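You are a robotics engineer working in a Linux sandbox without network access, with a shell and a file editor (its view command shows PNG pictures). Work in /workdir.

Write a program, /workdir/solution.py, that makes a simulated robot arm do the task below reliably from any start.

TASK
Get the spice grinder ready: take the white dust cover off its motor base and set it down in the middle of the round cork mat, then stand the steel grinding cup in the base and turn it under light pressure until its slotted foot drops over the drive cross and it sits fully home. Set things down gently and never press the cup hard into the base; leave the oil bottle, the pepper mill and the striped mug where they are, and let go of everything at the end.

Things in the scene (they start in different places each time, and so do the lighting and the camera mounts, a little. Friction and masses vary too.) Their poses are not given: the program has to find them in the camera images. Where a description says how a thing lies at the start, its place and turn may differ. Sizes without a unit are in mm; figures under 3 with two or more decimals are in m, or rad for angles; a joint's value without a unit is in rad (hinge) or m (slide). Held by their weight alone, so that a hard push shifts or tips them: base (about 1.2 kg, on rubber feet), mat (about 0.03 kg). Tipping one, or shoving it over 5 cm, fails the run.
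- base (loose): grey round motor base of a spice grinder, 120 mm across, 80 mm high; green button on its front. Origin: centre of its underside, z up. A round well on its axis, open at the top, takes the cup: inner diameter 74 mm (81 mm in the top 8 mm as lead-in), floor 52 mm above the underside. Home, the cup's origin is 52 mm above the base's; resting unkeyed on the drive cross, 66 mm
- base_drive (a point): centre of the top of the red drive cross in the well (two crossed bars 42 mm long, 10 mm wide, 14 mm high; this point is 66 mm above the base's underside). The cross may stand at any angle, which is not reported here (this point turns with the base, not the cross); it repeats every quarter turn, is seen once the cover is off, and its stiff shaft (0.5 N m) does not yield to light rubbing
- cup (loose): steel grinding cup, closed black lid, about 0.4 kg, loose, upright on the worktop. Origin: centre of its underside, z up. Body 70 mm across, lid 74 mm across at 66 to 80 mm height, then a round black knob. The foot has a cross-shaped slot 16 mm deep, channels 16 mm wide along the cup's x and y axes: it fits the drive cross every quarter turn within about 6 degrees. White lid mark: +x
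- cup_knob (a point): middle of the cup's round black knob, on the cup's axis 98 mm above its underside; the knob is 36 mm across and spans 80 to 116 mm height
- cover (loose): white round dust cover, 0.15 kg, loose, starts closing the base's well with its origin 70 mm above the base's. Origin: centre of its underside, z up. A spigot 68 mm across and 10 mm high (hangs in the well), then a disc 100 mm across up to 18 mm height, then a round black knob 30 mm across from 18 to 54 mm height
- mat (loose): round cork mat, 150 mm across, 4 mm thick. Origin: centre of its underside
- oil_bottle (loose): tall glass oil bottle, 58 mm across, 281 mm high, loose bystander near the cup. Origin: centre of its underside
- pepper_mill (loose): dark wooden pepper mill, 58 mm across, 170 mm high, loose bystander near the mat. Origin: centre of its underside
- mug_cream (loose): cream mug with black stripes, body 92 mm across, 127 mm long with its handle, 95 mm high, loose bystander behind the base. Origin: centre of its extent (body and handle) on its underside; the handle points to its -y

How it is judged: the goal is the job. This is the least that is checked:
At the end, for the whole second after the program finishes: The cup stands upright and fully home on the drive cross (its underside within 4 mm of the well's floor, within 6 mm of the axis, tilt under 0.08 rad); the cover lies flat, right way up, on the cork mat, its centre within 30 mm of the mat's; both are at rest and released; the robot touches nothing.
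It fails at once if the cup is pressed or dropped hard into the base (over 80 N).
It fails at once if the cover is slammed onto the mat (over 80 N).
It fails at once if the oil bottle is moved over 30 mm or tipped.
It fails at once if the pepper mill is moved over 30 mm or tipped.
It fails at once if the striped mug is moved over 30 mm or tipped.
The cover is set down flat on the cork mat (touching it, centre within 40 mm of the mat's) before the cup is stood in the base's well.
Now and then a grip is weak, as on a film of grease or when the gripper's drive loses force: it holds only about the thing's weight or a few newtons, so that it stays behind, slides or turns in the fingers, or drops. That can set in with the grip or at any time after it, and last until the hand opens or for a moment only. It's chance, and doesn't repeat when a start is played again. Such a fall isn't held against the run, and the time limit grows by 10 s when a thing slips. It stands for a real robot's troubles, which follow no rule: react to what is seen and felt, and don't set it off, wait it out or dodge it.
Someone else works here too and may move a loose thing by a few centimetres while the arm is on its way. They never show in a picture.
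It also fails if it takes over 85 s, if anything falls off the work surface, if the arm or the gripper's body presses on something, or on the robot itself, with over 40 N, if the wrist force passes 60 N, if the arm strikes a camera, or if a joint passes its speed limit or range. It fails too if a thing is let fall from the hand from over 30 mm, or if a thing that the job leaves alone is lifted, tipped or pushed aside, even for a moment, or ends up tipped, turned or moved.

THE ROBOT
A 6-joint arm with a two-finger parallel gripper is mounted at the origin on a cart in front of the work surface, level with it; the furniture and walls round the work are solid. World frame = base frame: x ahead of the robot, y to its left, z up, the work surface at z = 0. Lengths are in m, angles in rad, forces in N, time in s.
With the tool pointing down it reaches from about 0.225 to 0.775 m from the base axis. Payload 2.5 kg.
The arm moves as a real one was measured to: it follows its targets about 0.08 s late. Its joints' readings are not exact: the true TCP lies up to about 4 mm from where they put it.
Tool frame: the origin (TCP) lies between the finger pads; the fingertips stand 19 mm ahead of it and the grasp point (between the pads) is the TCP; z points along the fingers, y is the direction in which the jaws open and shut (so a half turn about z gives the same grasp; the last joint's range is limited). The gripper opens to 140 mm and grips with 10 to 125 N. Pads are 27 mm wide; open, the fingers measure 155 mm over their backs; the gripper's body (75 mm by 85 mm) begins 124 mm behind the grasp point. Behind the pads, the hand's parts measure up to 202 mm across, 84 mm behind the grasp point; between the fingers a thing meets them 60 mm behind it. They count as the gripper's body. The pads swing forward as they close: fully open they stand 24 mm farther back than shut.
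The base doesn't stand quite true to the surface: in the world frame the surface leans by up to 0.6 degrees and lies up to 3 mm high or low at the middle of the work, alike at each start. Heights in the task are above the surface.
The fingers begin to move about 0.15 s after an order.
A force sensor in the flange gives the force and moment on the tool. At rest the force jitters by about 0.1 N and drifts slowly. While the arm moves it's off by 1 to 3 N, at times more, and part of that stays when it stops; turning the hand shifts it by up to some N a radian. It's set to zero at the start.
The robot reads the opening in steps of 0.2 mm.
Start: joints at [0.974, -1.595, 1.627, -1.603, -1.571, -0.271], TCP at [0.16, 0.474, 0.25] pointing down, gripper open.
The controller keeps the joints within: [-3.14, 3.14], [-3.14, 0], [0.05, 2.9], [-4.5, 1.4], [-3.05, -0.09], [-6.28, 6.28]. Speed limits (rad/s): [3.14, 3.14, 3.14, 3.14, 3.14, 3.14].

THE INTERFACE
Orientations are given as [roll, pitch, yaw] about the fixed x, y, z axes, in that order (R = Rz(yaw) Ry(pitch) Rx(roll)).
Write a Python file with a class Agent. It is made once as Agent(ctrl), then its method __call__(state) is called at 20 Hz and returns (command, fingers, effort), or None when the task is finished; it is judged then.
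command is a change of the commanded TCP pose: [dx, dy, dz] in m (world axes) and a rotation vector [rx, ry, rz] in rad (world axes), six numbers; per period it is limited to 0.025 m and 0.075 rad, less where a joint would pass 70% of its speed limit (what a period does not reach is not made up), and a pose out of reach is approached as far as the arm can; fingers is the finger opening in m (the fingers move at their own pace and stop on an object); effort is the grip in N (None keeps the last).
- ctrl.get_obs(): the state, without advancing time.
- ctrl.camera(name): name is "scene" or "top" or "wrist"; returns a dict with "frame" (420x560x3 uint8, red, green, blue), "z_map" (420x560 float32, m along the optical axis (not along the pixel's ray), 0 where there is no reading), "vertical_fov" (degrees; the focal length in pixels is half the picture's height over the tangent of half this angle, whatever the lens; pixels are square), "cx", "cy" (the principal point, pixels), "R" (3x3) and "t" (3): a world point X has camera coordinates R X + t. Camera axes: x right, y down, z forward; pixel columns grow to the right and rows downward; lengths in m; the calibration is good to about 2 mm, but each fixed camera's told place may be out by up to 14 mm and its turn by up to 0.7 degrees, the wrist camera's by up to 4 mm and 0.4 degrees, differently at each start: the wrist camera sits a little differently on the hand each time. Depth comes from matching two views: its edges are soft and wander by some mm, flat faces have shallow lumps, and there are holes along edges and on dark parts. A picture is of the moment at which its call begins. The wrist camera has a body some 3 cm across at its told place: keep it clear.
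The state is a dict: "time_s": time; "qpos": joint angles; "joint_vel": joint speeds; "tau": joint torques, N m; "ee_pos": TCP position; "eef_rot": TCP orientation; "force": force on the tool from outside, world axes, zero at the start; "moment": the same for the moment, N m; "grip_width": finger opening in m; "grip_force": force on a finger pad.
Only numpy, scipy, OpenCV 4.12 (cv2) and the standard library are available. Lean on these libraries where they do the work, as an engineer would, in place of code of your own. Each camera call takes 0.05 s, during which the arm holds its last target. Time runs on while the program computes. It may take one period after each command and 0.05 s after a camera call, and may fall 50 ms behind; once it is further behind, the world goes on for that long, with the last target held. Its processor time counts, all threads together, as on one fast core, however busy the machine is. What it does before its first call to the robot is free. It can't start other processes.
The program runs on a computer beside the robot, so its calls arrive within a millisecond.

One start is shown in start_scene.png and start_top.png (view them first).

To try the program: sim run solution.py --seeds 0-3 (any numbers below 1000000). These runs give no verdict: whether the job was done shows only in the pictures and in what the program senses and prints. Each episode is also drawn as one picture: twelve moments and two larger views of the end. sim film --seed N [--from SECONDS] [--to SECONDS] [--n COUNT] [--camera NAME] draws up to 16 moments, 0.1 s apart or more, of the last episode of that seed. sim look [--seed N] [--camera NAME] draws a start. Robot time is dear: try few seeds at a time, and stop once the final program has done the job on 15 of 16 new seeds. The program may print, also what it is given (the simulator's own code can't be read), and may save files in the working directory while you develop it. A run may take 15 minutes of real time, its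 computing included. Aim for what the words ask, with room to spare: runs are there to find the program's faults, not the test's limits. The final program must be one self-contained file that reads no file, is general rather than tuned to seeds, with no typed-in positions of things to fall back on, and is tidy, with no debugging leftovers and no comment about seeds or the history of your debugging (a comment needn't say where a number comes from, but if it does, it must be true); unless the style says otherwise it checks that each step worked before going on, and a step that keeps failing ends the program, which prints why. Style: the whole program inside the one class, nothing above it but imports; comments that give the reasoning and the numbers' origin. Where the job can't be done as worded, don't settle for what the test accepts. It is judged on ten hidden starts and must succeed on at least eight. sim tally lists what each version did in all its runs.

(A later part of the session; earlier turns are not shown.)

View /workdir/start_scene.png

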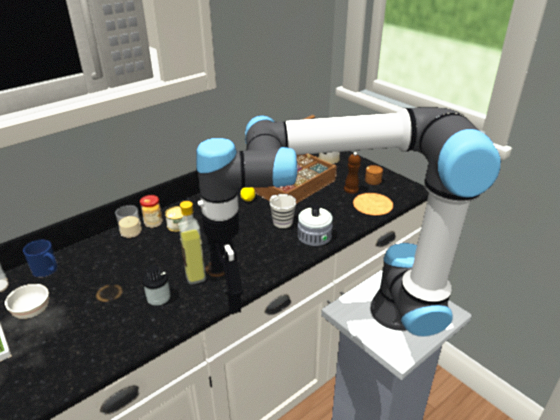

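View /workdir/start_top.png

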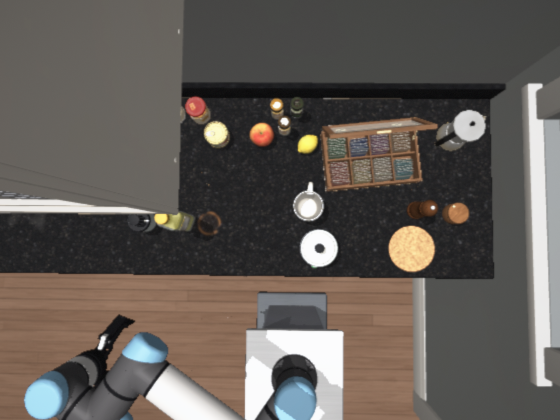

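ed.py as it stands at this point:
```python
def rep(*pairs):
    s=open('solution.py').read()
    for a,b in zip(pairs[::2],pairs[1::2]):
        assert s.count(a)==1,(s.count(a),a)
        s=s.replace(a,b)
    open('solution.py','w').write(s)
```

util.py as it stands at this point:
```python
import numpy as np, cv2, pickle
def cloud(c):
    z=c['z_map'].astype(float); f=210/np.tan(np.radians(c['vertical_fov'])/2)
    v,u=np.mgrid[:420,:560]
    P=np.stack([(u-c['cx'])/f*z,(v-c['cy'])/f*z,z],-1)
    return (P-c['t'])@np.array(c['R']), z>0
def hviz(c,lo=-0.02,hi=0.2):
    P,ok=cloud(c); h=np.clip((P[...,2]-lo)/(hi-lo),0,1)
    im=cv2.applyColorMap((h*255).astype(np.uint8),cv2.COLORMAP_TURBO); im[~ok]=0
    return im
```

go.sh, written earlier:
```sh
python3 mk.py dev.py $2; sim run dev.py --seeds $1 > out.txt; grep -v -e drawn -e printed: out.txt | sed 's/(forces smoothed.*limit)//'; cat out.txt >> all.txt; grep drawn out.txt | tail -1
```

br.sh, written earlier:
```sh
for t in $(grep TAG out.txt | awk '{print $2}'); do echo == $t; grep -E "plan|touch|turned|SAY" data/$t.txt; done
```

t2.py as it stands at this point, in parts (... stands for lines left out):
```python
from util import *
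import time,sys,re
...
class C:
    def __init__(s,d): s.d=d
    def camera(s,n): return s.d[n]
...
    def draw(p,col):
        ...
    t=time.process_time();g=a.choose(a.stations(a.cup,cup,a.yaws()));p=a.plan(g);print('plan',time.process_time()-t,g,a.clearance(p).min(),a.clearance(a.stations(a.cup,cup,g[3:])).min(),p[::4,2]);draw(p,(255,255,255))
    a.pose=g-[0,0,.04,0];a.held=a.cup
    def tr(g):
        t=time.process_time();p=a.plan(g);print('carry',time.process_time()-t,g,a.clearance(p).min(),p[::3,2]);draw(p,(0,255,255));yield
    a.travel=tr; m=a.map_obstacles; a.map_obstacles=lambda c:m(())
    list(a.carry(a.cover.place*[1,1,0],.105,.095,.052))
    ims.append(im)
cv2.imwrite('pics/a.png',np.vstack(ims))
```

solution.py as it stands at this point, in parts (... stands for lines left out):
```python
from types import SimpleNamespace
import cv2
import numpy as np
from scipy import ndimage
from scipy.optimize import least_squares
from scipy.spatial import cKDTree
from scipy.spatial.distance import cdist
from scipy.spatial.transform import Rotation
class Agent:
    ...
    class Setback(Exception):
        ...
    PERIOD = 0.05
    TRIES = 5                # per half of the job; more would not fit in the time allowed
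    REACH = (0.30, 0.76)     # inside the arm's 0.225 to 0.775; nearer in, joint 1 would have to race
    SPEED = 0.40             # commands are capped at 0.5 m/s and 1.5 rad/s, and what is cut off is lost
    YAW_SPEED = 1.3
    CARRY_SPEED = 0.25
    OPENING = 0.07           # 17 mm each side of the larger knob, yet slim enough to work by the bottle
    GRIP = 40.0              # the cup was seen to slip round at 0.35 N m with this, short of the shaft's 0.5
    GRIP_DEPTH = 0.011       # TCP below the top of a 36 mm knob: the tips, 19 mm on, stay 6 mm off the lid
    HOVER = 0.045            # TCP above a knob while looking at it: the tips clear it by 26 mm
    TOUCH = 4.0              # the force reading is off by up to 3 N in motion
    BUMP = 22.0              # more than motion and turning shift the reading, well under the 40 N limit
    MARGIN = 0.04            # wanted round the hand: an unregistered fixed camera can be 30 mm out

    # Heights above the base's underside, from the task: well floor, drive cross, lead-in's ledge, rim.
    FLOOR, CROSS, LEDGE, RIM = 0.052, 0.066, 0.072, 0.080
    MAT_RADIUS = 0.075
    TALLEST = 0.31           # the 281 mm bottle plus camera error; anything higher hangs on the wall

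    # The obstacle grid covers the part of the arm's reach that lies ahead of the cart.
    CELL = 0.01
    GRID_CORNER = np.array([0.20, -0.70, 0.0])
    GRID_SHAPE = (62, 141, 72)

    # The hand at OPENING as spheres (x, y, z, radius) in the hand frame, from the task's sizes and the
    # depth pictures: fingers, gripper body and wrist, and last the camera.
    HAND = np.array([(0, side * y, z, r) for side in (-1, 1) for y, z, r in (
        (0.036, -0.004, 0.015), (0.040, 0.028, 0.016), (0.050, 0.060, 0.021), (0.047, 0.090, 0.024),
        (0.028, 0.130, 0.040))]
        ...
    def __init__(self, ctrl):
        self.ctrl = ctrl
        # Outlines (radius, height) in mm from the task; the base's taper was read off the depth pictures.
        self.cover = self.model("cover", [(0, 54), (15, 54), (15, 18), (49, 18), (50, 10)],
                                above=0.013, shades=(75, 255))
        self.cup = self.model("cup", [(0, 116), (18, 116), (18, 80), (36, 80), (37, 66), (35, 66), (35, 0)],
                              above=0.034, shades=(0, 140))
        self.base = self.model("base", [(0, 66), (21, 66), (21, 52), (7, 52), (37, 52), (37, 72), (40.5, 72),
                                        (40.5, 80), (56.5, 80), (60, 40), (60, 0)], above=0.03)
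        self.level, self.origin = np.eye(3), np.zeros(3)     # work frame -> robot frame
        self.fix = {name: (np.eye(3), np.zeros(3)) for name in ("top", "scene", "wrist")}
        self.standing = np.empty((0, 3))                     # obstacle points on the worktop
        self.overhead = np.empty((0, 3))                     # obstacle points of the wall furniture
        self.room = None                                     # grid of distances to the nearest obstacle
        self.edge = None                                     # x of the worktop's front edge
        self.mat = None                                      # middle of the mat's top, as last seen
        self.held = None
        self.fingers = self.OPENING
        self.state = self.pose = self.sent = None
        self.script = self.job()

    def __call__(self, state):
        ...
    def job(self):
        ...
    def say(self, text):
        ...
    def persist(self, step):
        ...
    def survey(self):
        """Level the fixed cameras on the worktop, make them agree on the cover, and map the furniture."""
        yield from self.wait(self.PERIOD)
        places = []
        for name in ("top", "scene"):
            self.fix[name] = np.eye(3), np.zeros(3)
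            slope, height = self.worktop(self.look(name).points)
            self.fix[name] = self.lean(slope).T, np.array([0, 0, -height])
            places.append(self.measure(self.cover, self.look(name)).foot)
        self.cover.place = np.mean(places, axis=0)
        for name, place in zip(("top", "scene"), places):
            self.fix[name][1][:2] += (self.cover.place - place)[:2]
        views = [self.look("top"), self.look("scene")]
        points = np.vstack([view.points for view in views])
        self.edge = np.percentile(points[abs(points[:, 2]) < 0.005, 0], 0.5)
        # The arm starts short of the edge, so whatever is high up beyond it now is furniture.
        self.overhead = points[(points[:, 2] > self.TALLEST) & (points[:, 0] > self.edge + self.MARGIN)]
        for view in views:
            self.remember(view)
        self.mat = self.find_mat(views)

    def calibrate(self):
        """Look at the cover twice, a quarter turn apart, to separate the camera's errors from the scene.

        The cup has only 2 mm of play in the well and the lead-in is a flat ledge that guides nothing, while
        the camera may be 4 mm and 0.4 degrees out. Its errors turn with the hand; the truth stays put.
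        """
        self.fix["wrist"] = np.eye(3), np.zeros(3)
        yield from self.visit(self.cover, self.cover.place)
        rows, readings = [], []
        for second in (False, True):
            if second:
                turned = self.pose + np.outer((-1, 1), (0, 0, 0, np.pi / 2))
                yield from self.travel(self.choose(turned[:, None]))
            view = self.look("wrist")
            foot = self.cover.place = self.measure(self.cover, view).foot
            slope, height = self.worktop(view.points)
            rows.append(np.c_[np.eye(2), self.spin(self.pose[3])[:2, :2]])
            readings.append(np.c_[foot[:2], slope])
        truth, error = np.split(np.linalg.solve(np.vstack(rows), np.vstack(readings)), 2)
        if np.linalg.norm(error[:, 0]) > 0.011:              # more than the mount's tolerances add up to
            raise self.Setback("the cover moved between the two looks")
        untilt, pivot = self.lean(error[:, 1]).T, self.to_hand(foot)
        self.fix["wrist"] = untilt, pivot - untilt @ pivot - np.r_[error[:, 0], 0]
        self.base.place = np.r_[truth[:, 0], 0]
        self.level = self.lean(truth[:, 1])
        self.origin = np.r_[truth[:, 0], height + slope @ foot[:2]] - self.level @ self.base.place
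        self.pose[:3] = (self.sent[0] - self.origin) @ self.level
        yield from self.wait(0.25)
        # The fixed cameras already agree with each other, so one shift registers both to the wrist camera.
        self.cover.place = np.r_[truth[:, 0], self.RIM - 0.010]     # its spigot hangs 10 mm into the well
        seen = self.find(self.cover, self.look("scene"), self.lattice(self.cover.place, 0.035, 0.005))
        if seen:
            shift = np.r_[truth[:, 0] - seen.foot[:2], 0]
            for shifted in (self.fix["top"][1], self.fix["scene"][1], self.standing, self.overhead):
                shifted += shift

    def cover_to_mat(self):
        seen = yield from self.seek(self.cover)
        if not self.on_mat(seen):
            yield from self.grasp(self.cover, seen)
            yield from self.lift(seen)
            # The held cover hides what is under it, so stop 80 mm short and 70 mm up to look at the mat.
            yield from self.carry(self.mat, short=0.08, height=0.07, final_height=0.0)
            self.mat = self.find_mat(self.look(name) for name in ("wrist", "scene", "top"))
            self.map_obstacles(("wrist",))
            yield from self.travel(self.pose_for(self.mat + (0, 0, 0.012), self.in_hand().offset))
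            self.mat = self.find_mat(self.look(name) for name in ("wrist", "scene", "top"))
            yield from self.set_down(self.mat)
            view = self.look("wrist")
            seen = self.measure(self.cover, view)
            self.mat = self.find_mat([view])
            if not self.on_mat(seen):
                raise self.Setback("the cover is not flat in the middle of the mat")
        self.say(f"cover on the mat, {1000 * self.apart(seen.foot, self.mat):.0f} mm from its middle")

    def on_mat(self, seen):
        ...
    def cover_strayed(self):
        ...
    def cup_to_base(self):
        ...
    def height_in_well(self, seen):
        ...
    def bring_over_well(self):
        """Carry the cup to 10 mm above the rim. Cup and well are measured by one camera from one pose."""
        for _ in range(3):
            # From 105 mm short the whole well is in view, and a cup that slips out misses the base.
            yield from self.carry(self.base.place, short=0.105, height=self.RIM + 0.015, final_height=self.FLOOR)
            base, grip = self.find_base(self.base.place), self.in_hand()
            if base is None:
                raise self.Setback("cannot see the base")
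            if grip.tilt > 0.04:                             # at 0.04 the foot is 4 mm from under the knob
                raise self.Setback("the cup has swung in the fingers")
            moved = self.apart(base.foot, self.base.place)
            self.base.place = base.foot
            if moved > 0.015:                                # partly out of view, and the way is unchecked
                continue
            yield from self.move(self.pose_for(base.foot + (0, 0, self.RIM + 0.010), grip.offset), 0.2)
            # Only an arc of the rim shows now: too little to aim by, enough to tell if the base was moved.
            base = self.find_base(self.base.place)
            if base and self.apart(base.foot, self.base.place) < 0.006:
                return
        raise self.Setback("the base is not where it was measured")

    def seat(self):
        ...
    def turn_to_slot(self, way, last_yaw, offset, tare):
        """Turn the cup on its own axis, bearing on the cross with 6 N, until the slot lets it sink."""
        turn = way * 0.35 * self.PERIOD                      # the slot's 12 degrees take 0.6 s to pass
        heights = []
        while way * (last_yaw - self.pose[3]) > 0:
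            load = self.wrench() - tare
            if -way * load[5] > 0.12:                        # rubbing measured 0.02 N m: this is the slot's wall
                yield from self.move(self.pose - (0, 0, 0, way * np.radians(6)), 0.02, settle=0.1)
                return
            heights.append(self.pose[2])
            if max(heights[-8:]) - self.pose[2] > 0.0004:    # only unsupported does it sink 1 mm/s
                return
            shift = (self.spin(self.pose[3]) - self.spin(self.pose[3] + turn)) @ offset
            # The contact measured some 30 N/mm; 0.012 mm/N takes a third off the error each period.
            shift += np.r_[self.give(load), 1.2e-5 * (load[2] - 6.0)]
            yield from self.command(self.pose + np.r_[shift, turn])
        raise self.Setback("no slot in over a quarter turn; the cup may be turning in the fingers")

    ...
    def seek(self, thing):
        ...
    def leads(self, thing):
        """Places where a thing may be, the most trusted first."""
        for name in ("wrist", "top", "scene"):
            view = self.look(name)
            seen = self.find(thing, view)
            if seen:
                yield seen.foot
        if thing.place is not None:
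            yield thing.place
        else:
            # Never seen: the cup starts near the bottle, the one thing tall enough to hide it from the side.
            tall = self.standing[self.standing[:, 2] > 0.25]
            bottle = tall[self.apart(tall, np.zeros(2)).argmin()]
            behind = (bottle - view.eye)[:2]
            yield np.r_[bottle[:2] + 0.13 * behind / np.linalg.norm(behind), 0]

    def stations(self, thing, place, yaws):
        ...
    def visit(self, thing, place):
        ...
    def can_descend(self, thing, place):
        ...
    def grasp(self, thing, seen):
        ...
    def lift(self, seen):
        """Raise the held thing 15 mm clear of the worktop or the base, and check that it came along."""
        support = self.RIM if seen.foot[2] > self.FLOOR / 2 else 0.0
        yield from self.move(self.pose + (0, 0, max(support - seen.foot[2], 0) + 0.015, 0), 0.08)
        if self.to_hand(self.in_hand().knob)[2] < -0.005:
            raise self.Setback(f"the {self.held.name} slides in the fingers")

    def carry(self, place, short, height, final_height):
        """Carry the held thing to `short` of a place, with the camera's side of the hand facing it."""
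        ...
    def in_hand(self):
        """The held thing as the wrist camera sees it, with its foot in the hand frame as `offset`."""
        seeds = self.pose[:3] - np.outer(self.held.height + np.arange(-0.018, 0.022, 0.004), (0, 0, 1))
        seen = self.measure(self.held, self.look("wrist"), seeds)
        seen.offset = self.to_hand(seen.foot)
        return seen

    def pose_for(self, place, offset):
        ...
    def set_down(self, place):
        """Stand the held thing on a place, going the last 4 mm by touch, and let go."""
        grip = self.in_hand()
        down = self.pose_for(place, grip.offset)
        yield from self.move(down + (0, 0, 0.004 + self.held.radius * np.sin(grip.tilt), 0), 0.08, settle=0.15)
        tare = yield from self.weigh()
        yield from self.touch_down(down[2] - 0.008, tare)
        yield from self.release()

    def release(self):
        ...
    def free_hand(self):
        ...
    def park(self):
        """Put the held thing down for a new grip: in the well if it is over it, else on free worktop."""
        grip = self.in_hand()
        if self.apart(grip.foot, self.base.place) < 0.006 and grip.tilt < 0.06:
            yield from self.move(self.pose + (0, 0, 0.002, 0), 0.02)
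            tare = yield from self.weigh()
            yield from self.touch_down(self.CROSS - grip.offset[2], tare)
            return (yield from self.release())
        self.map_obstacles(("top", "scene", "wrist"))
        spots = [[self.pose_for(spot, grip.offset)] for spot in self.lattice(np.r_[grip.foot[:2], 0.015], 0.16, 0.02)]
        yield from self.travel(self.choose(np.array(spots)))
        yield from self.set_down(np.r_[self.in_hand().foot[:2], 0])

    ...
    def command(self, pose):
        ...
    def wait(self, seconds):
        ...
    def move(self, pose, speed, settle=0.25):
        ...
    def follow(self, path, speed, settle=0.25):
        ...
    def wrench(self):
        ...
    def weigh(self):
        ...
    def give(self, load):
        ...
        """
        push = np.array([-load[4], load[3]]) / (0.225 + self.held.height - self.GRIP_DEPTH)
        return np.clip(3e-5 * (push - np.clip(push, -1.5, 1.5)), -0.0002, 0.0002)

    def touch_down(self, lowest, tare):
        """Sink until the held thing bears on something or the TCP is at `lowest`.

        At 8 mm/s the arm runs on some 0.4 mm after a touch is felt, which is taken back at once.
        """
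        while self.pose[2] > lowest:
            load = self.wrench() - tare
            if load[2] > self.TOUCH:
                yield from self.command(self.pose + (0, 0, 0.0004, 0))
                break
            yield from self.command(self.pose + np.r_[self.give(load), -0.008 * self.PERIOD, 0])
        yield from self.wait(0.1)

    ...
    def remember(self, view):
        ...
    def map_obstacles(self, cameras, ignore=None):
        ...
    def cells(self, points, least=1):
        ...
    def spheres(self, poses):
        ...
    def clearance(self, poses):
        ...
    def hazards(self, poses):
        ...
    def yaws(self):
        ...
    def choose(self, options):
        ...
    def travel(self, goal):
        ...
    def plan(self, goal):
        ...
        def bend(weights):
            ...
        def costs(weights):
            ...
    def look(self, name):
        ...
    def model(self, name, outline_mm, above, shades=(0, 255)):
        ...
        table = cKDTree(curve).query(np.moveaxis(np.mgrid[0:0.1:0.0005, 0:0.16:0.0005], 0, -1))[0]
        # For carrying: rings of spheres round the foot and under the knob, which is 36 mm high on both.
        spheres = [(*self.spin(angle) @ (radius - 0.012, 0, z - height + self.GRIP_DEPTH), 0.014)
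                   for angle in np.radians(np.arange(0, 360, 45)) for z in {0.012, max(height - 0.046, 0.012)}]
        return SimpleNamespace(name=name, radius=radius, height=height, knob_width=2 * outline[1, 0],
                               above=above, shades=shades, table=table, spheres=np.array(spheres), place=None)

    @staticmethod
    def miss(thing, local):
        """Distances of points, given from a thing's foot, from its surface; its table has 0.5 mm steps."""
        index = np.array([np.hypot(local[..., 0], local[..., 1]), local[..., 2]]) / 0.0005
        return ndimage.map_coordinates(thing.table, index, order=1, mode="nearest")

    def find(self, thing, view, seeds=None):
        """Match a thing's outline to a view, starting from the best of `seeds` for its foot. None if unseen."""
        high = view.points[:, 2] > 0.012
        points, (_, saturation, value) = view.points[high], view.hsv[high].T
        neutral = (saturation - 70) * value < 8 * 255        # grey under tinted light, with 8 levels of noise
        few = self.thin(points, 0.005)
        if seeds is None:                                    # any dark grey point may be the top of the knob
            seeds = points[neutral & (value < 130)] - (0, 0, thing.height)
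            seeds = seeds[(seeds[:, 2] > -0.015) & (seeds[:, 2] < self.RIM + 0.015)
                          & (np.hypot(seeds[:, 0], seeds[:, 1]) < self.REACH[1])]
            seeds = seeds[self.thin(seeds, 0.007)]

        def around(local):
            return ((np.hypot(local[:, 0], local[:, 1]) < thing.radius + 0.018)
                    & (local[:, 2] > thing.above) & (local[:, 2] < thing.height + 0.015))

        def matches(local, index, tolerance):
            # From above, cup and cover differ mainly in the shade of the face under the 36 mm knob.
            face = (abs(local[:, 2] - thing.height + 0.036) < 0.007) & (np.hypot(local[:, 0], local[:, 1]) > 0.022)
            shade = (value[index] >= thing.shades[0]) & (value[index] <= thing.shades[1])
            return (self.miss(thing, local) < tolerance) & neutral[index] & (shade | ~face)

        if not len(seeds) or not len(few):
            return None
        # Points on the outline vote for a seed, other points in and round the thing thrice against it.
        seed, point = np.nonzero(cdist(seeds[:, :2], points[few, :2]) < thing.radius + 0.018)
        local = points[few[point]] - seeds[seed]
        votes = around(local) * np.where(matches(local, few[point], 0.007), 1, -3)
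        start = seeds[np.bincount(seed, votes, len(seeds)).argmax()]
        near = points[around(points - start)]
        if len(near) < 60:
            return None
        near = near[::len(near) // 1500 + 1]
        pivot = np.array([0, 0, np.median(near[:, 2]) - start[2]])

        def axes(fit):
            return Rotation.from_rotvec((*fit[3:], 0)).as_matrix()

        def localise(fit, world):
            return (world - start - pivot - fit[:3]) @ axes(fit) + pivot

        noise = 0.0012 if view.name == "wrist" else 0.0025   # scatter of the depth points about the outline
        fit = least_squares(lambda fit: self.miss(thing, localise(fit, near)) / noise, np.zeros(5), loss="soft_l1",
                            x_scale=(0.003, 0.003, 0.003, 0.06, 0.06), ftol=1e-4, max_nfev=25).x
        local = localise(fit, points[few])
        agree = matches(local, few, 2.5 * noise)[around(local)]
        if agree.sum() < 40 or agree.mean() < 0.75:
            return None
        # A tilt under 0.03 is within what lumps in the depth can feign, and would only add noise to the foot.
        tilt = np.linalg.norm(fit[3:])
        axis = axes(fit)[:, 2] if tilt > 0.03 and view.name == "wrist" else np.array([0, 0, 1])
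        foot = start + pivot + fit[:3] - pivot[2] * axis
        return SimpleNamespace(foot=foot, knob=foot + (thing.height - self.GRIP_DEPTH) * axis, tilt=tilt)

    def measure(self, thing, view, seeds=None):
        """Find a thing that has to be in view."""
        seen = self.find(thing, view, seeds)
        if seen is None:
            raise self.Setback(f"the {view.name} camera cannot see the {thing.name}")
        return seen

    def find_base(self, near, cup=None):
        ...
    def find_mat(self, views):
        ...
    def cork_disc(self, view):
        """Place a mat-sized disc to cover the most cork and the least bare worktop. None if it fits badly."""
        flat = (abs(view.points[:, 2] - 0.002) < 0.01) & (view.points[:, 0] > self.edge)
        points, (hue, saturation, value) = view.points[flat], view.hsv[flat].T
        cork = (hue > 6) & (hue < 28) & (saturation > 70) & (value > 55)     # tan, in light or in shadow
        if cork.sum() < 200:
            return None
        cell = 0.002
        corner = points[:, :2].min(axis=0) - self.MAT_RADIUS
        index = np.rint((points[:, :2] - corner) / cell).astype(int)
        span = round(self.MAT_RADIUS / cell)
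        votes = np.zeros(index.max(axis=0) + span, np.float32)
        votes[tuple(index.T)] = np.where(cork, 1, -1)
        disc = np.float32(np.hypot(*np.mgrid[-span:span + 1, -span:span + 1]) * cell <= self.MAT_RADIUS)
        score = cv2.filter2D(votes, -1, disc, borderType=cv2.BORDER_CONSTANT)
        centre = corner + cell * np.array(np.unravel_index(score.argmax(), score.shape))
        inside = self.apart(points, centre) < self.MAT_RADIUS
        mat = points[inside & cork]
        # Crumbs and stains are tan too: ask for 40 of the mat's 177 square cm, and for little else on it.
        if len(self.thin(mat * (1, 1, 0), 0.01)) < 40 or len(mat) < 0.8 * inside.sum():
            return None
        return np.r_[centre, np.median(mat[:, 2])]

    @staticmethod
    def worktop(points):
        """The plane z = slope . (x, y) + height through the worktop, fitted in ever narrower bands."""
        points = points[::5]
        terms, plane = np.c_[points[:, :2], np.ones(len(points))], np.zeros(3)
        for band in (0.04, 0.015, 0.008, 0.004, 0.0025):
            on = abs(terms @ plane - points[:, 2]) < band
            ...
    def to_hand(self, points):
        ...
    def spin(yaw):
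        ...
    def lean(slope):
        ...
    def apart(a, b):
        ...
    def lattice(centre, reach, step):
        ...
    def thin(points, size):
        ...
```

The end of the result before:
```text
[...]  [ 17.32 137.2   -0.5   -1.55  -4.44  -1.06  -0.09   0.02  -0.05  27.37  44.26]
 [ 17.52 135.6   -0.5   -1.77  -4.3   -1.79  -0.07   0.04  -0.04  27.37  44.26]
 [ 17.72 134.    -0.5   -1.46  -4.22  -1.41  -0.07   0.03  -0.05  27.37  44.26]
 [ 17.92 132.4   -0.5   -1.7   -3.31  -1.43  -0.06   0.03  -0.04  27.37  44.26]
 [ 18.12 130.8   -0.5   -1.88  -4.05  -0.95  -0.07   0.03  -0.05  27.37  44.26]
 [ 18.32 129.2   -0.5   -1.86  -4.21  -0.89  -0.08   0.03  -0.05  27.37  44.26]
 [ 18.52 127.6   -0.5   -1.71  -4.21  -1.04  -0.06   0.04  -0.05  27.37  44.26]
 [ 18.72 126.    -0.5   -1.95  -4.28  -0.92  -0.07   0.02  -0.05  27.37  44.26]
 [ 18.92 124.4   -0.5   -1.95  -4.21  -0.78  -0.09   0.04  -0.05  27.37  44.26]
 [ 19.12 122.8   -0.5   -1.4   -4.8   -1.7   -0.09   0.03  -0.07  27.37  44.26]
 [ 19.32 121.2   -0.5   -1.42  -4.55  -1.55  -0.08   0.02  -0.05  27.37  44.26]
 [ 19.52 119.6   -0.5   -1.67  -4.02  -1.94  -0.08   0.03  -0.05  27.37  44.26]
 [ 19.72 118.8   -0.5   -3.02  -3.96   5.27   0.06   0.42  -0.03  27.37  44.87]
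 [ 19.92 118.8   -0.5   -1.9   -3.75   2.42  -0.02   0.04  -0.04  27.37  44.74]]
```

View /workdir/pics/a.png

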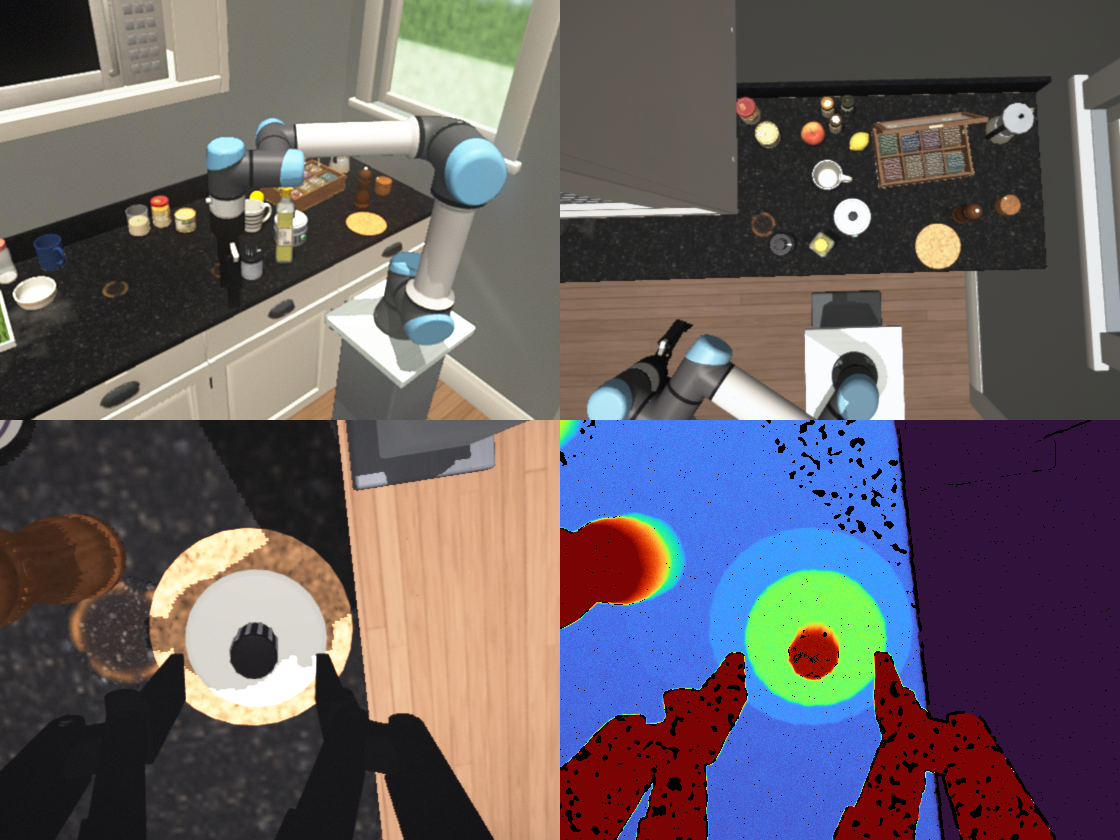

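```bash
cd /workdir; python3 - <<'E'
from ed import rep
s=open('solution.py').read()
def between(a,b): i=s.index(a); return s[i:s.index(b,i)]
rep(between('        """Level the fixed cameras','        views = [self.look("top")'),
'''        """Level the fixed cameras on the worktop, make them agree, and map what they see."""
        yield from self.wait(self.PERIOD)
        for name in ("top", "scene"):
            self.fix[name] = np.eye(3), np.zeros(3)
            slope, height = self.worktop(self.look(name).points)
            self.fix[name] = self.lean(slope).T, np.array([0, 0, -height])
        shift = self.register(self.look("scene").points, self.look("top").points)
        self.fix["scene"][1][:] += shift / 2                 # neither is known to be better: meet half way
        self.fix["top"][1][:] -= shift / 2
''',
"        yield from self.visit(self.cover, self.cover.place)\n","        yield from self.seek(self.cover)\n",
between("        self.cover.place = np.r_[truth","    def cover_to_mat"),
'''        fixed = np.vstack([self.look("top").points, self.look("scene").points])
        shift = self.register(self.look("wrist").points, fixed)
        for shifted in (self.fix["top"][1], self.fix["scene"][1], self.standing, self.overhead, self.mat):
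            shifted -= shift
        self.edge -= shift[0]

''',
'''    @staticmethod
    def worktop(''','''    def register(self, points, reference):
        """The level shift that lays one view's standing things on another's; zero if they share too few."""
        points, reference = (p[(p[:, 2] > 0.025) & (p[:, 2] < self.TALLEST)] for p in (points, reference))
        points = points[self.thin(points, 0.005)]
        points, tree, shift = points[::len(points) // 1000 + 1], cKDTree(reference), np.zeros(3)
        for reach, step in ((0.049, 0.007), (0.006, 0.002)):
            shifts = self.lattice(shift, reach, step)
            gaps = np.minimum(tree.query(points + shifts[:, None], distance_upper_bound=0.008)[0], 0.008)
            best = gaps.sum(axis=1).argmin()
            shift = shifts[best]
        return shift if np.mean(gaps[best] < 0.004) > 0.15 else np.zeros(3)

    @staticmethod
    def worktop(''',
"        cork = (hue > 6) & (hue < 28) & (saturation > 70) & (value > 55)     # tan, in light or in shadow\n",
"        # Cork is tan in shadow and bleaches to pale yellow in sunlight; the worktop stays dark grey.\n        cork = (hue > 5) & (hue < 35) & ((saturation > 80) & (value > 35) | (value > 170))\n",
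between("            self.mat = self.find_mat(self.look(name)","            yield from self.set_down(self.mat)"),
'''            for _ in range(3):                               # look again on arriving: it may have been moved
                self.mat = self.find_mat(self.look(name) for name in ("wrist", "scene", "top"))
                over = self.pose_for(self.mat + (0, 0, 0.012), self.in_hand().offset)
                if self.apart(over, self.pose) < 0.008:
                    break
                self.map_obstacles(("wrist",))
                yield from self.travel(over)
''',
between("        heights = []\n","            shift = (self.spin(self.pose[3]) - "),
'''        heights, torques = [], []
        while way * (last_yaw - self.pose[3]) > 0:
            load = self.wrench() - tare
            heights.append(self.pose[2])
            torques.append(-way * load[5])
            # Rubbing and drift change the torque slowly; the slot's far wall added 0.1 N m in a period.
            if torques[-1] - min(torques[-4:]) > 0.13:
                yield from self.move(self.pose - (0, 0, 0, way * np.radians(8)), 0.02, settle=0.1)
                return
            if len(heights) > 8 and heights[-8] - heights[-1] > 0.0004:     # only unsupported does it sink so fast
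                return
''',
"self.pose + (0, 0, 0.0004, 0)","self.pose + (0, 0, 0.0003, 0)",
"some 0.4 mm after a touch is felt, which is taken back at once","some 0.4 mm after a touch is felt; most of that is taken back at once",
between("            yield from self.move(self.pose + (0, 0, 0.002, 0), 0.02)\n",'        self.map_obstacles(("top", "scene", "wrist"))\n        spots'),
'''            resting = grip.foot[2] < self.LEDGE + 0.002
            return (yield from self.release() if resting else self.set_down(self.base.place + (0, 0, self.LEDGE)))
''',
'''slides in the fingers")
''','''slides in the fingers")
        if self.state["grip_force"] < self.GRIP / 2:
            raise self.Setback("the grip has lost its force")
''')
E
sed -i 's/^open(sys/s=s.replace("        return shift if np.mean","        self.dbg(\x27reg\x27,shift,len(points),np.mean(gaps[best]<.004))\\n        return shift if np.mean")\nopen(sys/' mk.py
python3 -c "
import numpy as np,glob
np.set_printoptions(suppress=True,precision=2,linewidth=220)
for t,e in (('cf0169',32.89),('f732eb',34.48),('e23433',31.6),('2e5bb8',48.15),('e75069',52.9)):
  L=np.load(f'data/{t}.npy');m=(L[:,0]>e-.7)&(L[:,0]<e+.3);print(t,L[m,7]);m=(L[:,0]>e)&(L[:,0]<e+1.9);print('  after',L[m,10][::3],L[m,7][::3]);print('  drift',L[(L[:,0]>2.9)&(L[:,0]<3.6),7].mean(),L[(L[:,0]>5.3)&(L[:,0]<5.9),7].mean())
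"
bash go.sh 6,8,9,10; sed -i 's/plan|/plan|reg|cal|/' br.sh; bash br.sh
```

```text
cf0169 [ 1.05  1.18  1.18  0.87  0.11  0.41 -0.09 -0.46 -2.43 -3.8  -3.79 -3.41 -3.77 -3.74 -3.37 -3.05 -3.17 -3.72 -3.86 -3.94]
  after [-0.04 -0.04 -0.05 -0.04 -0.05 -0.04 -0.05 -0.03 -0.03 -0.04 -0.05 -0.04 -0.06] [-3.37 -3.72 -3.59 -3.43 -3.87 -3.37 -3.91 -4.19 -3.87 -3.46 -3.66 -3.38  1.54]
  drift -0.027787512749581897 0.39592838735629116
f732eb [ 1.22  1.03  0.39  0.53  0.31 -0.84 -1.16 -2.16 -3.92 -4.6  -4.54 -4.05 -4.05 -4.57 -3.99 -4.45 -4.7  -4.56 -4.71 -4.53]
  after [ 0.01  0.    0.02  0.    0.02  0.01  0.01  0.    0.01  0.01  0.02  0.   -0.01] [-3.99 -4.56 -4.27 -4.06 -3.94 -4.49 -3.82 -3.85 -3.4  -3.87 -4.22  2.74  0.27]
  drift -0.4895022652388652 -0.7703759711684501
e23433 [-0.59 -0.13 -0.21 -0.7  -0.31 -1.6  -1.65 -2.68 -4.08 -5.1  -4.62 -4.92 -4.31 -4.64 -4.85 -4.95 -4.76 -4.55 -4.38 -4.6 ]
  after [-0.19 -0.19 -0.21 -0.2  -0.2  -0.2  -0.21 -0.2  -0.21 -0.21 -0.23 -0.23 -0.22] [-4.85 -4.55 -4.88 -4.64 -4.35 -4.64 -4.18 -4.49 -5.19 -4.71 -4.72  1.04 -0.21]
  drift -0.15832639894134679 0.1316777013623205
2e5bb8 [ 1.18  0.98  0.37  0.32  0.45  0.28 -0.36 -1.2  -1.65 -3.81 -3.21 -4.01 -4.19 -4.18 -4.04 -3.8  -4.27 -4.52 -4.52 -4.08]
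  after [-0.01 -0.02 -0.02 -0.03 -0.01 -0.02 -0.02 -0.02 -0.02 -0.02 -0.03  0.01  0.  ] [-3.8  -4.52 -4.68 -4.17 -3.67 -3.79 -3.93 -4.14 -3.92 -4.17 -4.13  2.55  0.92]
  drift -0.334564569446639 -0.04509356761879641
e75069 [-0.04 -0.2  -0.22 -0.52 -0.78 -0.69 -1.71 -2.4  -4.02 -3.78 -3.62 -5.01 -4.09 -3.94 -4.16 -4.01 -4.48 -4.16 -4.54 -4.66]
  after [0.1  0.1  0.13 0.14 0.14 0.12 0.13 0.14 0.13 0.13 0.12 0.11 0.1 ] [-4.01 -4.54 -4.18 -3.81 -3.15 -3.11 -4.02 -4.   -3.75 -4.03 -4.06  4.26  2.25]
  drift 0.18349654731214224 0.26419485596161074
seed 6: ran (35.84 s, 1.24 s of it while the program computed)
  peaks : {'wrist_N': 9.48, 'joint_speed': 0.4}
    TAG 7a810c
     15.9 s  cover on the mat, 1 mm from its middle
     34.0 s  cup home, its foot measured +0.1 mm from the well's floor
     34.0 s  done: the cover is on the mat and the cup is home
seed 8: ran (38.82 s, 1.22 s of it while the program computed)
  peaks : {'wrist_N': 9.53, 'joint_speed': 0.4}
    TAG 811d46
     16.7 s  cover on the mat, 0 mm from its middle
     36.9 s  cup home, its foot measured -0.1 mm from the well's floor
     36.9 s  done: the cover is on the mat and the cup is home
seed 9: ran (39.33 s, 1.28 s of it while the program computed)
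  peaks : {'wrist_N': 8.89, 'joint_speed': 0.42}
    TAG 550ede
     18.2 s  cover on the mat, 15 mm from its middle
     37.5 s  cup home, its foot measured +0.1 mm from the well's floor
     37.5 s  done: the cover is on the mat and the cup is home
seed 10: ran (41.12 s, 1.22 s of it while the program computed)
  peaks : {'wrist_N': 8.08, 'joint_speed': 0.41}
    TAG 3a8432
     17.3 s  cover on the mat, 1 mm from its middle
     39.4 s  cup home, its foot measured -0.1 mm from the well's floor
     39.4 s  done: the cover is on the mat and the cup is home
4 run
seed 10 drawn, picture: /workdir/pics/film_19_10.png
== 7a810c
 0.05 reg [-0.011 -0.014  0.   ] 941 0.3294367693942614
 0.05 plan [0.16   0.4737 0.2502 1.245 ] [0.537  0.1022 0.1691 1.245 ] clear 0.038 zmax 0.25
 3.23 plan [0.537  0.1022 0.1691 1.245 ] [ 0.537   0.1022  0.1691 -0.3258] clear 0.071 zmax 0.169
 5.72 reg [0.007 0.009 0.   ] 925 0.3945945945945946
 5.72 cal [0.0013 0.0017 0.    ] [ 0.003  -0.0015  1.    ] [-0.0101 -0.011   0.9999] [0.     0.     0.0066] [-0.0015 -0.002  -0.0059] [-0.0125 -0.016  -0.0049]
 9.22 plan [ 0.5284  0.0985  0.138  -0.3258] [ 0.4253 -0.1399  0.1166 -1.0239] clear 0.013 zmax 0.171
11.51 plan [ 0.4253 -0.1399  0.1166 -1.0239] [ 0.4666 -0.2035  0.0569 -1.0239] clear 0.045 zmax 0.117
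14.26 touch [ 0.4667 -0.2027  0.0449 -1.0239] [-2.04  1.24  7.33  0.34  0.66 -0.02]
15.86 SAY cover on the mat, 1 mm from its middle
15.86 plan [ 0.4667 -0.2027  0.1009 -1.0239] [ 0.44    0.1845  0.16   -1.0239] clear 0.027 zmax 0.16
20.87 plan [ 0.4426  0.1899  0.1201 -1.0239] [ 0.4746  0.189   0.2    -1.0239] clear 0.019 zmax 0.2
27.37 touch [ 0.5294  0.0974  0.1716 -1.0239] [-1.1  -0.46  7.49 -0.17  0.69  0.01]
30.52 turned 62.2 [0.5296 0.0975 0.171  0.0611]
32.37 touch [0.5296 0.0975 0.1577 0.0611] [ 1.25  4.25  6.4   0.17  0.37 -0.16]
34.02 SAY cup home, its foot measured +0.1 mm from the well's floor
34.02 SAY done: the cover is on the mat and the cup is home
== 811d46
 0.05 reg [-0.005  0.005  0.   ] 827 0.25755743651753327
 0.05 plan [0.16   0.4737 0.2502 1.245 ] [ 0.5149 -0.0105  0.1688  1.4195] clear 0.03 zmax 0.25
 3.49 plan [ 0.5149 -0.0105  0.1688  1.4195] [ 0.5149 -0.0105  0.1688 -0.1513] clear 0.038 zmax 0.169
 6.06 reg [ 0.007 -0.009  0.   ] 688 0.2703488372093023
 6.06 cal [ 0.0021 -0.0006 -0.    ] [0.0021 0.0043 1.    ] [-0.0117 -0.0102  0.9999] [0.     0.     0.0044] [-0.0045  0.0065 -0.0071] [-0.0095  0.0115 -0.0096]
 9.46 plan [ 0.5108 -0.0075  0.138  -0.1513] [ 0.43   -0.2131  0.1166 -1.8966] clear 0.013 zmax 0.172
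12.18 plan [ 0.43   -0.2131  0.1166 -1.8966] [ 0.408  -0.2933  0.0575 -1.8966] clear 0.039 zmax 0.117
15.13 touch [ 0.4084 -0.2915  0.0449 -1.8966] [-1.48  0.9   7.37  0.48  0.6  -0.02]
16.73 SAY cover on the mat, 0 mm from its middle
16.73 plan [ 0.4084 -0.2915  0.1009 -1.8966] [ 0.4269  0.2276  0.1631 -2.0711] clear 0.029 zmax 0.163
22.34 plan [ 0.4306  0.2193  0.1209 -2.0711] [ 0.4138 -0.0449  0.2     0.3723] clear 0.016 zmax 0.246
30.88 touch [ 0.5113 -0.0082  0.1719  0.3723] [-0.9   0.09  5.6   0.24  0.48 -0.  ]
33.38 turned -49.1 [ 0.5111 -0.0084  0.1712 -0.4852]
35.23 touch [ 0.5111 -0.0084  0.1579 -0.4852] [ 1.38  5.29  5.42  0.05  0.28 -0.01]
36.88 SAY cup home, its foot measured -0.1 mm from the well's floor
36.88 SAY done: the cover is on the mat and the cup is home
== 550ede
 0.05 reg [ 0.019 -0.003  0.   ] 994 0.3148893360160966
 0.05 plan [0.16   0.4737 0.2502 1.245 ] [ 0.4578 -0.0405  0.1699  1.245 ] clear 0.1 zmax 0.25
 3.42 plan [ 0.4578 -0.0405  0.1699  1.245 ] [ 0.4578 -0.0405  0.1699 -0.3258] clear 0.075 zmax 0.17
 5.94 reg [-0.     0.012  0.   ] 783 0.3128991060025543
 5.94 cal [0.001 0.002 0.   ] [-0.0024  0.002   1.    ] [-0.0118 -0.0093  0.9999] [0.    0.    0.004] [-0.0095 -0.0105 -0.0035] [ 0.0095 -0.0135  0.0029]
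 5.94 plan [ 0.4558 -0.0421  0.1709 -0.3258] [ 0.4505 -0.0525  0.1695 -0.3258] clear 0.091 zmax 0.171
 9.84 plan [ 0.4505 -0.0521  0.138  -0.3258] [0.4271 0.1714 0.1165 1.245 ] clear 0.013 zmax 0.176
12.49 plan [0.4271 0.1714 0.1165 1.245 ] [0.4421 0.2607 0.0601 1.245 ] clear 0.045 zmax 0.116
13.84 plan [0.4421 0.2607 0.0601 1.245 ] [0.4679 0.2591 0.0605 1.245 ] clear 0.027 zmax 0.061
14.59 plan [0.4679 0.2591 0.0605 1.245 ] [0.4479 0.2522 0.0611 1.245 ] clear 0.027 zmax 0.061
16.64 touch [0.4479 0.2521 0.0486 1.245 ] [-2.93 -0.55  7.04 -0.12  0.55 -0.01]
18.24 SAY cover on the mat, 15 mm from its middle
18.24 plan [0.4479 0.2521 0.1046 1.245 ] [ 0.4172 -0.3401  0.1587  1.7686] clear 0.023 zmax 0.16
23.99 plan [ 0.4094 -0.3363  0.12    1.7686] [ 0.413   0.0461  0.2    -1.1985] clear 0.016 zmax 0.249
33.07 touch [ 0.4504 -0.0539  0.1714 -1.1985] [-1.3  -1.04  7.24 -0.03  0.69 -0.02]
34.02 turned 18.0 [ 0.4503 -0.054   0.1709 -0.8835]
35.87 touch [ 0.4503 -0.054   0.1576 -0.8835] [-1.43 -0.55  6.67  0.12  0.61 -0.  ]
37.52 SAY cup home, its foot measured +0.1 mm from the well's floor
37.52 SAY done: the cover is on the mat and the cup is home
== 3a8432
 0.05 reg [ 0.009 -0.002  0.   ] 936 0.2831196581196581
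 0.05 plan [0.16   0.4737 0.2502 1.245 ] [0.4939 0.0208 0.1695 1.245 ] clear 0.043 zmax 0.25
 3.29 plan [0.4939 0.0208 0.1695 1.245 ] [ 0.4939  0.0208  0.1695 -0.3258] clear 0.074 zmax 0.17
 5.80 reg [-0.004  0.012  0.   ] 674 0.33086053412462907
 5.80 cal [ 0.0036 -0.002  -0.    ] [ 0.0012 -0.0028  1.    ] [-0.011  -0.0105  0.9999] [0.    0.    0.002] [-0.0005 -0.011   0.001 ] [ 0.0085 -0.013  -0.0043]
 5.80 plan [ 0.492   0.019   0.1732 -0.3258] [ 0.4969  0.0096  0.1693 -0.3258] clear 0.074 zmax 0.173
 9.70 plan [ 0.4969  0.0096  0.138  -0.3258] [ 0.4316  0.3625  0.1171 -1.722 ] clear 0.013 zmax 0.206
12.83 plan [ 0.4316  0.3625  0.1171 -1.722 ] [ 0.4192  0.2853  0.0616 -1.722 ] clear 0.053 zmax 0.117
15.68 touch [ 0.4193  0.2848  0.0485 -1.722 ] [-2.18 -0.81  5.91 -0.22  0.69 -0.01]
17.28 SAY cover on the mat, 1 mm from its middle
17.28 plan [ 0.4193  0.2848  0.1045 -1.722 ] [ 0.407  -0.3817  0.1604 -1.722 ] clear 0.025 zmax 0.167
23.29 plan [ 0.4054 -0.3787  0.12   -1.722 ] [ 0.408  -0.0441  0.2     0.5469] clear 0.015 zmax 0.2
31.79 touch [0.4967 0.01   0.1709 0.5469] [-1.1   0.96  4.53  0.19  0.25 -0.03]
35.89 turned -81.2 [ 0.4961  0.0099  0.1707 -0.8706]
37.74 touch [ 0.4961  0.0099  0.1574 -0.8706] [ 1.31  0.23  6.25  0.08  0.48 -0.07]
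39.39 SAY cup home, its foot measured -0.1 mm from the well's floor
39.39 SAY done: the cover is on the mat and the cup is home
```

```bash
cd /workdir; cat > t3.py <<'E'
from util import *
import sys,glob
exec(open('solution.py').read())
np.set_printoptions(suppress=True,precision=4,linewidth=200)
class C:
    def __init__(s,d): s.d=d
    def camera(s,n): return s.d[n]
def load(f):
    d,k=pickle.load(open(f'data/{f}.pkl','rb'));a=Agent(C(d));a.__dict__.update(k);return a,d
if __name__=='__main__':
  ims=[]
  for f in sys.argv[1:]:
    a,d=load(f);v=a.look('wrist');c=a.find(a.cover,v);print(f,a.cork_disc(v),c.foot)
    r=a.apart(v.points,c.foot);fl=abs(v.points[:,2])<.012
    for n,m in (('mat',fl&(r<.062)),('top',fl&(r>.095)&(r<.15))): print(n,np.percentile(v.hsv[m],[2,20,50,80,98],axis=0).T.tolist())
    ims.append(d['wrist']['frame'][...,::-1])
  cv2.imwrite('pics/a.png',np.vstack([np.hstack(ims[:3]),np.hstack(ims[3:6])]))
E
python3 t3.py 550ede_1 cf0169_1 f732eb_1 3a8432_1 811d46_1 c00867_1
```

View /workdir/pics/a.png

```text
550ede_1 [0.4595 0.261  0.0053] [0.4478 0.252  0.0056]
mat [[13.0, 16.0, 19.0, 22.0, 24.0], [66.16, 83.0, 94.0, 105.0, 122.0], [177.16, 241.0, 250.0, 253.0, 254.0]]
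top [[0.0, 0.0, 10.0, 160.0, 174.0], [7.0, 17.0, 28.0, 51.0, 90.0], [23.0, 28.0, 33.0, 40.0, 56.0]]
cf0169_1 [ 0.4802 -0.2528  0.0016] [ 0.4772 -0.2447  0.0021]
mat [[13.0, 14.0, 17.0, 19.0, 22.0], [92.0, 109.0, 120.0, 132.60000000000014, 147.0], [132.0, 219.0, 244.0, 250.0, 254.0]]
top [[0.0, 4.0, 140.0, 165.0, 174.0], [8.0, 18.0, 27.0, 41.0, 108.0], [14.0, 25.0, 28.0, 34.0, 50.47999999999956]]
f732eb_1 [0.4061 0.3003 0.0052] [0.4015 0.3034 0.005 ]
mat [[12.0, 13.0, 13.0, 23.0, 27.0], [40.8, 71.0, 125.0, 127.0, 129.0], [129.6, 158.0, 177.0, 254.0, 255.0]]
top [[0.0, 10.0, 135.0, 150.0, 173.0], [0.0, 10.0, 16.0, 25.0, 130.0], [25.0, 32.0, 50.0, 60.0, 119.0]]
3a8432_1 [0.4195 0.284  0.0053] [0.4193 0.2849 0.0053]
mat [[15.0, 16.0, 17.0, 23.600000000000136, 29.0], [38.0, 87.0, 126.0, 131.0, 133.0], [187.0, 212.0, 229.0, 254.0, 255.0]]
top [[0.0, 6.0, 128.0, 150.0, 170.0], [0.0, 9.0, 15.0, 22.0, 134.0], [25.0, 28.0, 40.0, 47.0, 93.13999999999942]]
811d46_1 [ 0.4084 -0.2919  0.002 ] [ 0.4081 -0.2918  0.0021]
mat [[14.0, 15.0, 15.0, 24.0, 28.0], [48.0, 82.80000000000001, 130.0, 135.0, 139.0], [168.0, 207.0, 229.0, 254.0, 255.0]]
top [[0.0, 6.0, 150.0, 165.0, 174.0], [6.0, 13.0, 20.0, 28.0, 117.76000000000022], [29.0, 36.0, 39.0, 46.0, 69.0]]
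c00867_1 [ 0.4407 -0.2395  0.0019] [ 0.4415 -0.2385  0.0018]
mat [[13.0, 14.0, 18.0, 22.0, 24.0], [57.18, 81.0, 95.0, 121.20000000000005, 128.0], [161.36, 199.0, 249.0, 253.0, 255.0]]
top [[0.0, 120.0, 140.0, 160.0, 175.0], [6.0, 14.0, 21.0, 29.0, 44.0], [23.0, 36.0, 41.0, 47.0, 64.0]]
```

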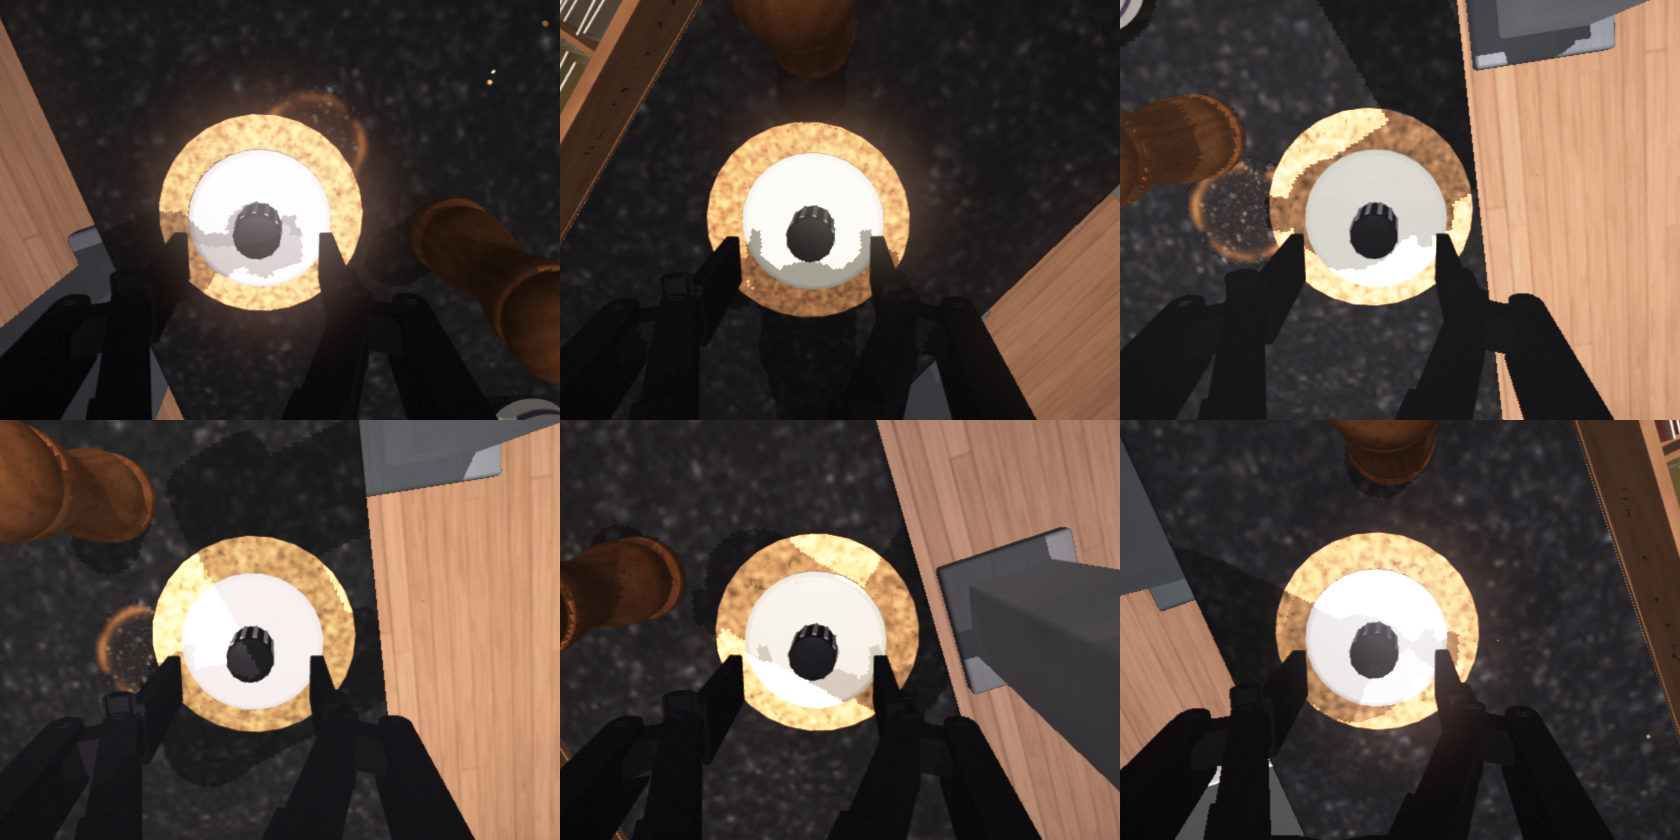

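```bash
cd /workdir; python3 - <<'E'
from ed import rep
s=open('solution.py').read()
def between(a,b): i=s.index(a); return s[i:s.index(b,i)]
rep('''            return None
        cell = 0.002
''','''            return None
        cork &= value > 0.45 * np.percentile(value[cork], 80)       # glare spreads a dim tan halo round the mat
        cell = 0.002
''',
"(value < 130)","(value < self.BLACK)","shades=(0, 140)","shades=(0, self.BLACK)","shades=(75, 255)","shades=(self.WHITE, 255)",
'''
    # The obstacle grid covers''','''    BLACK, WHITE = 165, 85   # brightest black and darkest white: in glare or shadow both were seen near 130

    # The obstacle grid covers''',
'''        seen = self.measure(self.held, self.look("wrist"), seeds)
''','''        seen = self.find(self.held, self.look("wrist"), seeds)
        if seen is None:                                     # felt but not seen: assume it has slid and swung
            seen = SimpleNamespace(foot=seeds[-1], knob=self.pose[:3] - (0, 0, 0.03), tilt=0.1)
''',
"def measure(self, thing, view, seeds=None):","def measure(self, thing, view):",
"        seen = self.find(thing, view, seeds)\n","        seen = self.find(thing, view)\n",
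"        yield from self.touch_down(down[2] - 0.008, tare)\n",
"        yield from self.touch_down(place[2] + self.held.height - 2 * self.GRIP_DEPTH, tare)\n",
'''            yield from self.move(self.pose_for(base.foot + (0, 0, self.RIM + 0.010), grip.offset), 0.2)
''','''            over = self.pose_for(base.foot + (0, 0, self.RIM + 0.010), grip.offset)
            if over[2] > self.pose[2]:                       # it has slid down in the fingers
                yield from self.move(np.r_[self.pose[:2], over[2:]], 0.05, settle=0)
            yield from self.move(over, 0.2)
''')
E
python3 t3.py 550ede_1 cf0169_1 f732eb_1 3a8432_1 811d46_1 c00867_1 | grep _1
cat > inj.py <<'E'

_B=Agent
class Agent(_B):
    done=None
    def carry(s,*a,**k):
        if s.done is None: s.done=set(); s.cnt=None
        if s.held.name not in s.done:
            s.done.add(s.held.name); s.cnt=int(np.random.default_rng().integers(6,30)); print('inject',s.held.name,s.cnt)
        yield from super().carry(*a,**k)
    def __call__(s,st):
        r=super().__call__(st)
        if r is not None and s.done and s.cnt is not None:
            s.cnt-=1
            if s.cnt==0: print('drop at',st['time_s'],s.pose)
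            if -3<s.cnt<=0: return r[0],0.04,r[2]
        return r
E
bash go.sh 11-14 inj.py
```

```text
550ede_1 [0.4475 0.251  0.0056] [0.4478 0.252  0.0056]
cf0169_1 [ 0.4782 -0.2388  0.0021] [ 0.4772 -0.2447  0.0021]
f732eb_1 [0.4061 0.3003 0.0052] [0.4015 0.3034 0.005 ]
3a8432_1 [0.4195 0.286  0.0054] [0.4193 0.2849 0.0053]
811d46_1 [ 0.4084 -0.2919  0.0021] [ 0.4081 -0.2918  0.0021]
c00867_1 [ 0.4407 -0.2395  0.0019] [ 0.4415 -0.2385  0.0018]
seed 11: ran (39.4 s, 2.1 s of it while the program computed)
  peaks : {'wrist_N': 7.55, 'joint_speed': 0.4}
    TAG 380749
    inject cover 19
    drop at 10.8167 [ 0.4851  0.2245  0.1447 -0.0965]
     11.3 s  cover_to_mat: the cover slipped out of the fingers
     21.3 s  cover on the mat, 2 mm from its middle
     27.6 s  cup_to_base: the cup slides in the fingers
     28.1 s  the cup slipped out of the fingers
    inject cup 9
    drop at 33.3667 [ 0.4039 -0.4249  0.1382  0.1899]
     33.8 s  cup_to_base: the cup slipped out of the fingers
     34.4 s  cup_to_base: cannot find the cup standing where the hand can take it
     35.6 s  cup_to_base: cannot find the cup standing where the hand can take it
     36.8 s  cup_to_base: cannot find the cup standing where the hand can take it
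     38.0 s  giving up: 5 tries failed, the last in cup_to_base: cannot find the cup standing where the hand can take it
seed 12: ran (27.03 s, 4.68 s of it while the program computed)
  peaks : {'wrist_N': 5.06, 'joint_speed': 0.4}
    TAG f679ae
    inject cover 12
    drop at 9.7583 [ 0.4462  0.194   0.1727 -0.002 ]
     10.2 s  cover_to_mat: the cover slipped out of the fingers
     15.4 s  cover_to_mat: cannot find the cover standing where the hand can take it
     20.7 s  cover_to_mat: cannot find the cover standing where the hand can take it
     21.9 s  cover_to_mat: cannot find the cover standing where the hand can take it
     23.8 s  cover_to_mat: cannot find the cover standing where the hand can take it
     25.7 s  giving up: 5 tries failed, the last in cover_to_mat: cannot find the cover standing where the hand can take it
seed 13: ran (21.01 s, 4.56 s of it while the program computed)
  peaks : {'wrist_N': 4.32, 'joint_speed': 0.4}
    TAG 375b52
    inject cover 6
    drop at 9.625 [ 0.541   0.1562  0.1496 -0.3015]
     10.1 s  cover_to_mat: the cover slipped out of the fingers
     12.2 s  cover_to_mat: found no clear way to go
     13.9 s  cover_to_mat: found no clear way to go
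     15.7 s  cover_to_mat: found no clear way to go
     17.7 s  cover_to_mat: found no clear way to go
     19.7 s  giving up: 5 tries failed, the last in cover_to_mat: found no clear way to go
seed 14: ran (36.57 s, 2.57 s of it while the program computed)
  peaks : {'wrist_N': 6.34, 'joint_speed': 0.4}
    TAG 4b320c
    inject cover 21
    drop at 10.9167 [ 0.4396  0.2443  0.1327 -0.0262]
     11.4 s  cover_to_mat: the cover slipped out of the fingers
     21.9 s  cover on the mat, 2 mm from its middle
    inject cup 20
    drop at 28.9833 [ 0.5182 -0.1569  0.1516  0.5779]
     29.4 s  cup_to_base: the cup slipped out of the fingers
     30.0 s  cup_to_base: cannot find the cup standing where the hand can take it
     31.3 s  cup_to_base: cannot find the cup standing where the hand can take it
     32.6 s  cup_to_base: cannot find the cup standing where the hand can take it
     33.9 s  cup_to_base: cannot find the cup standing where the hand can take it
     35.2 s  giving up: 5 tries failed, the last in cup_to_base: cannot find the cup standing where the hand can take it
4 run
seed 14 drawn, picture: /workdir/pics/film_23_14.png
```

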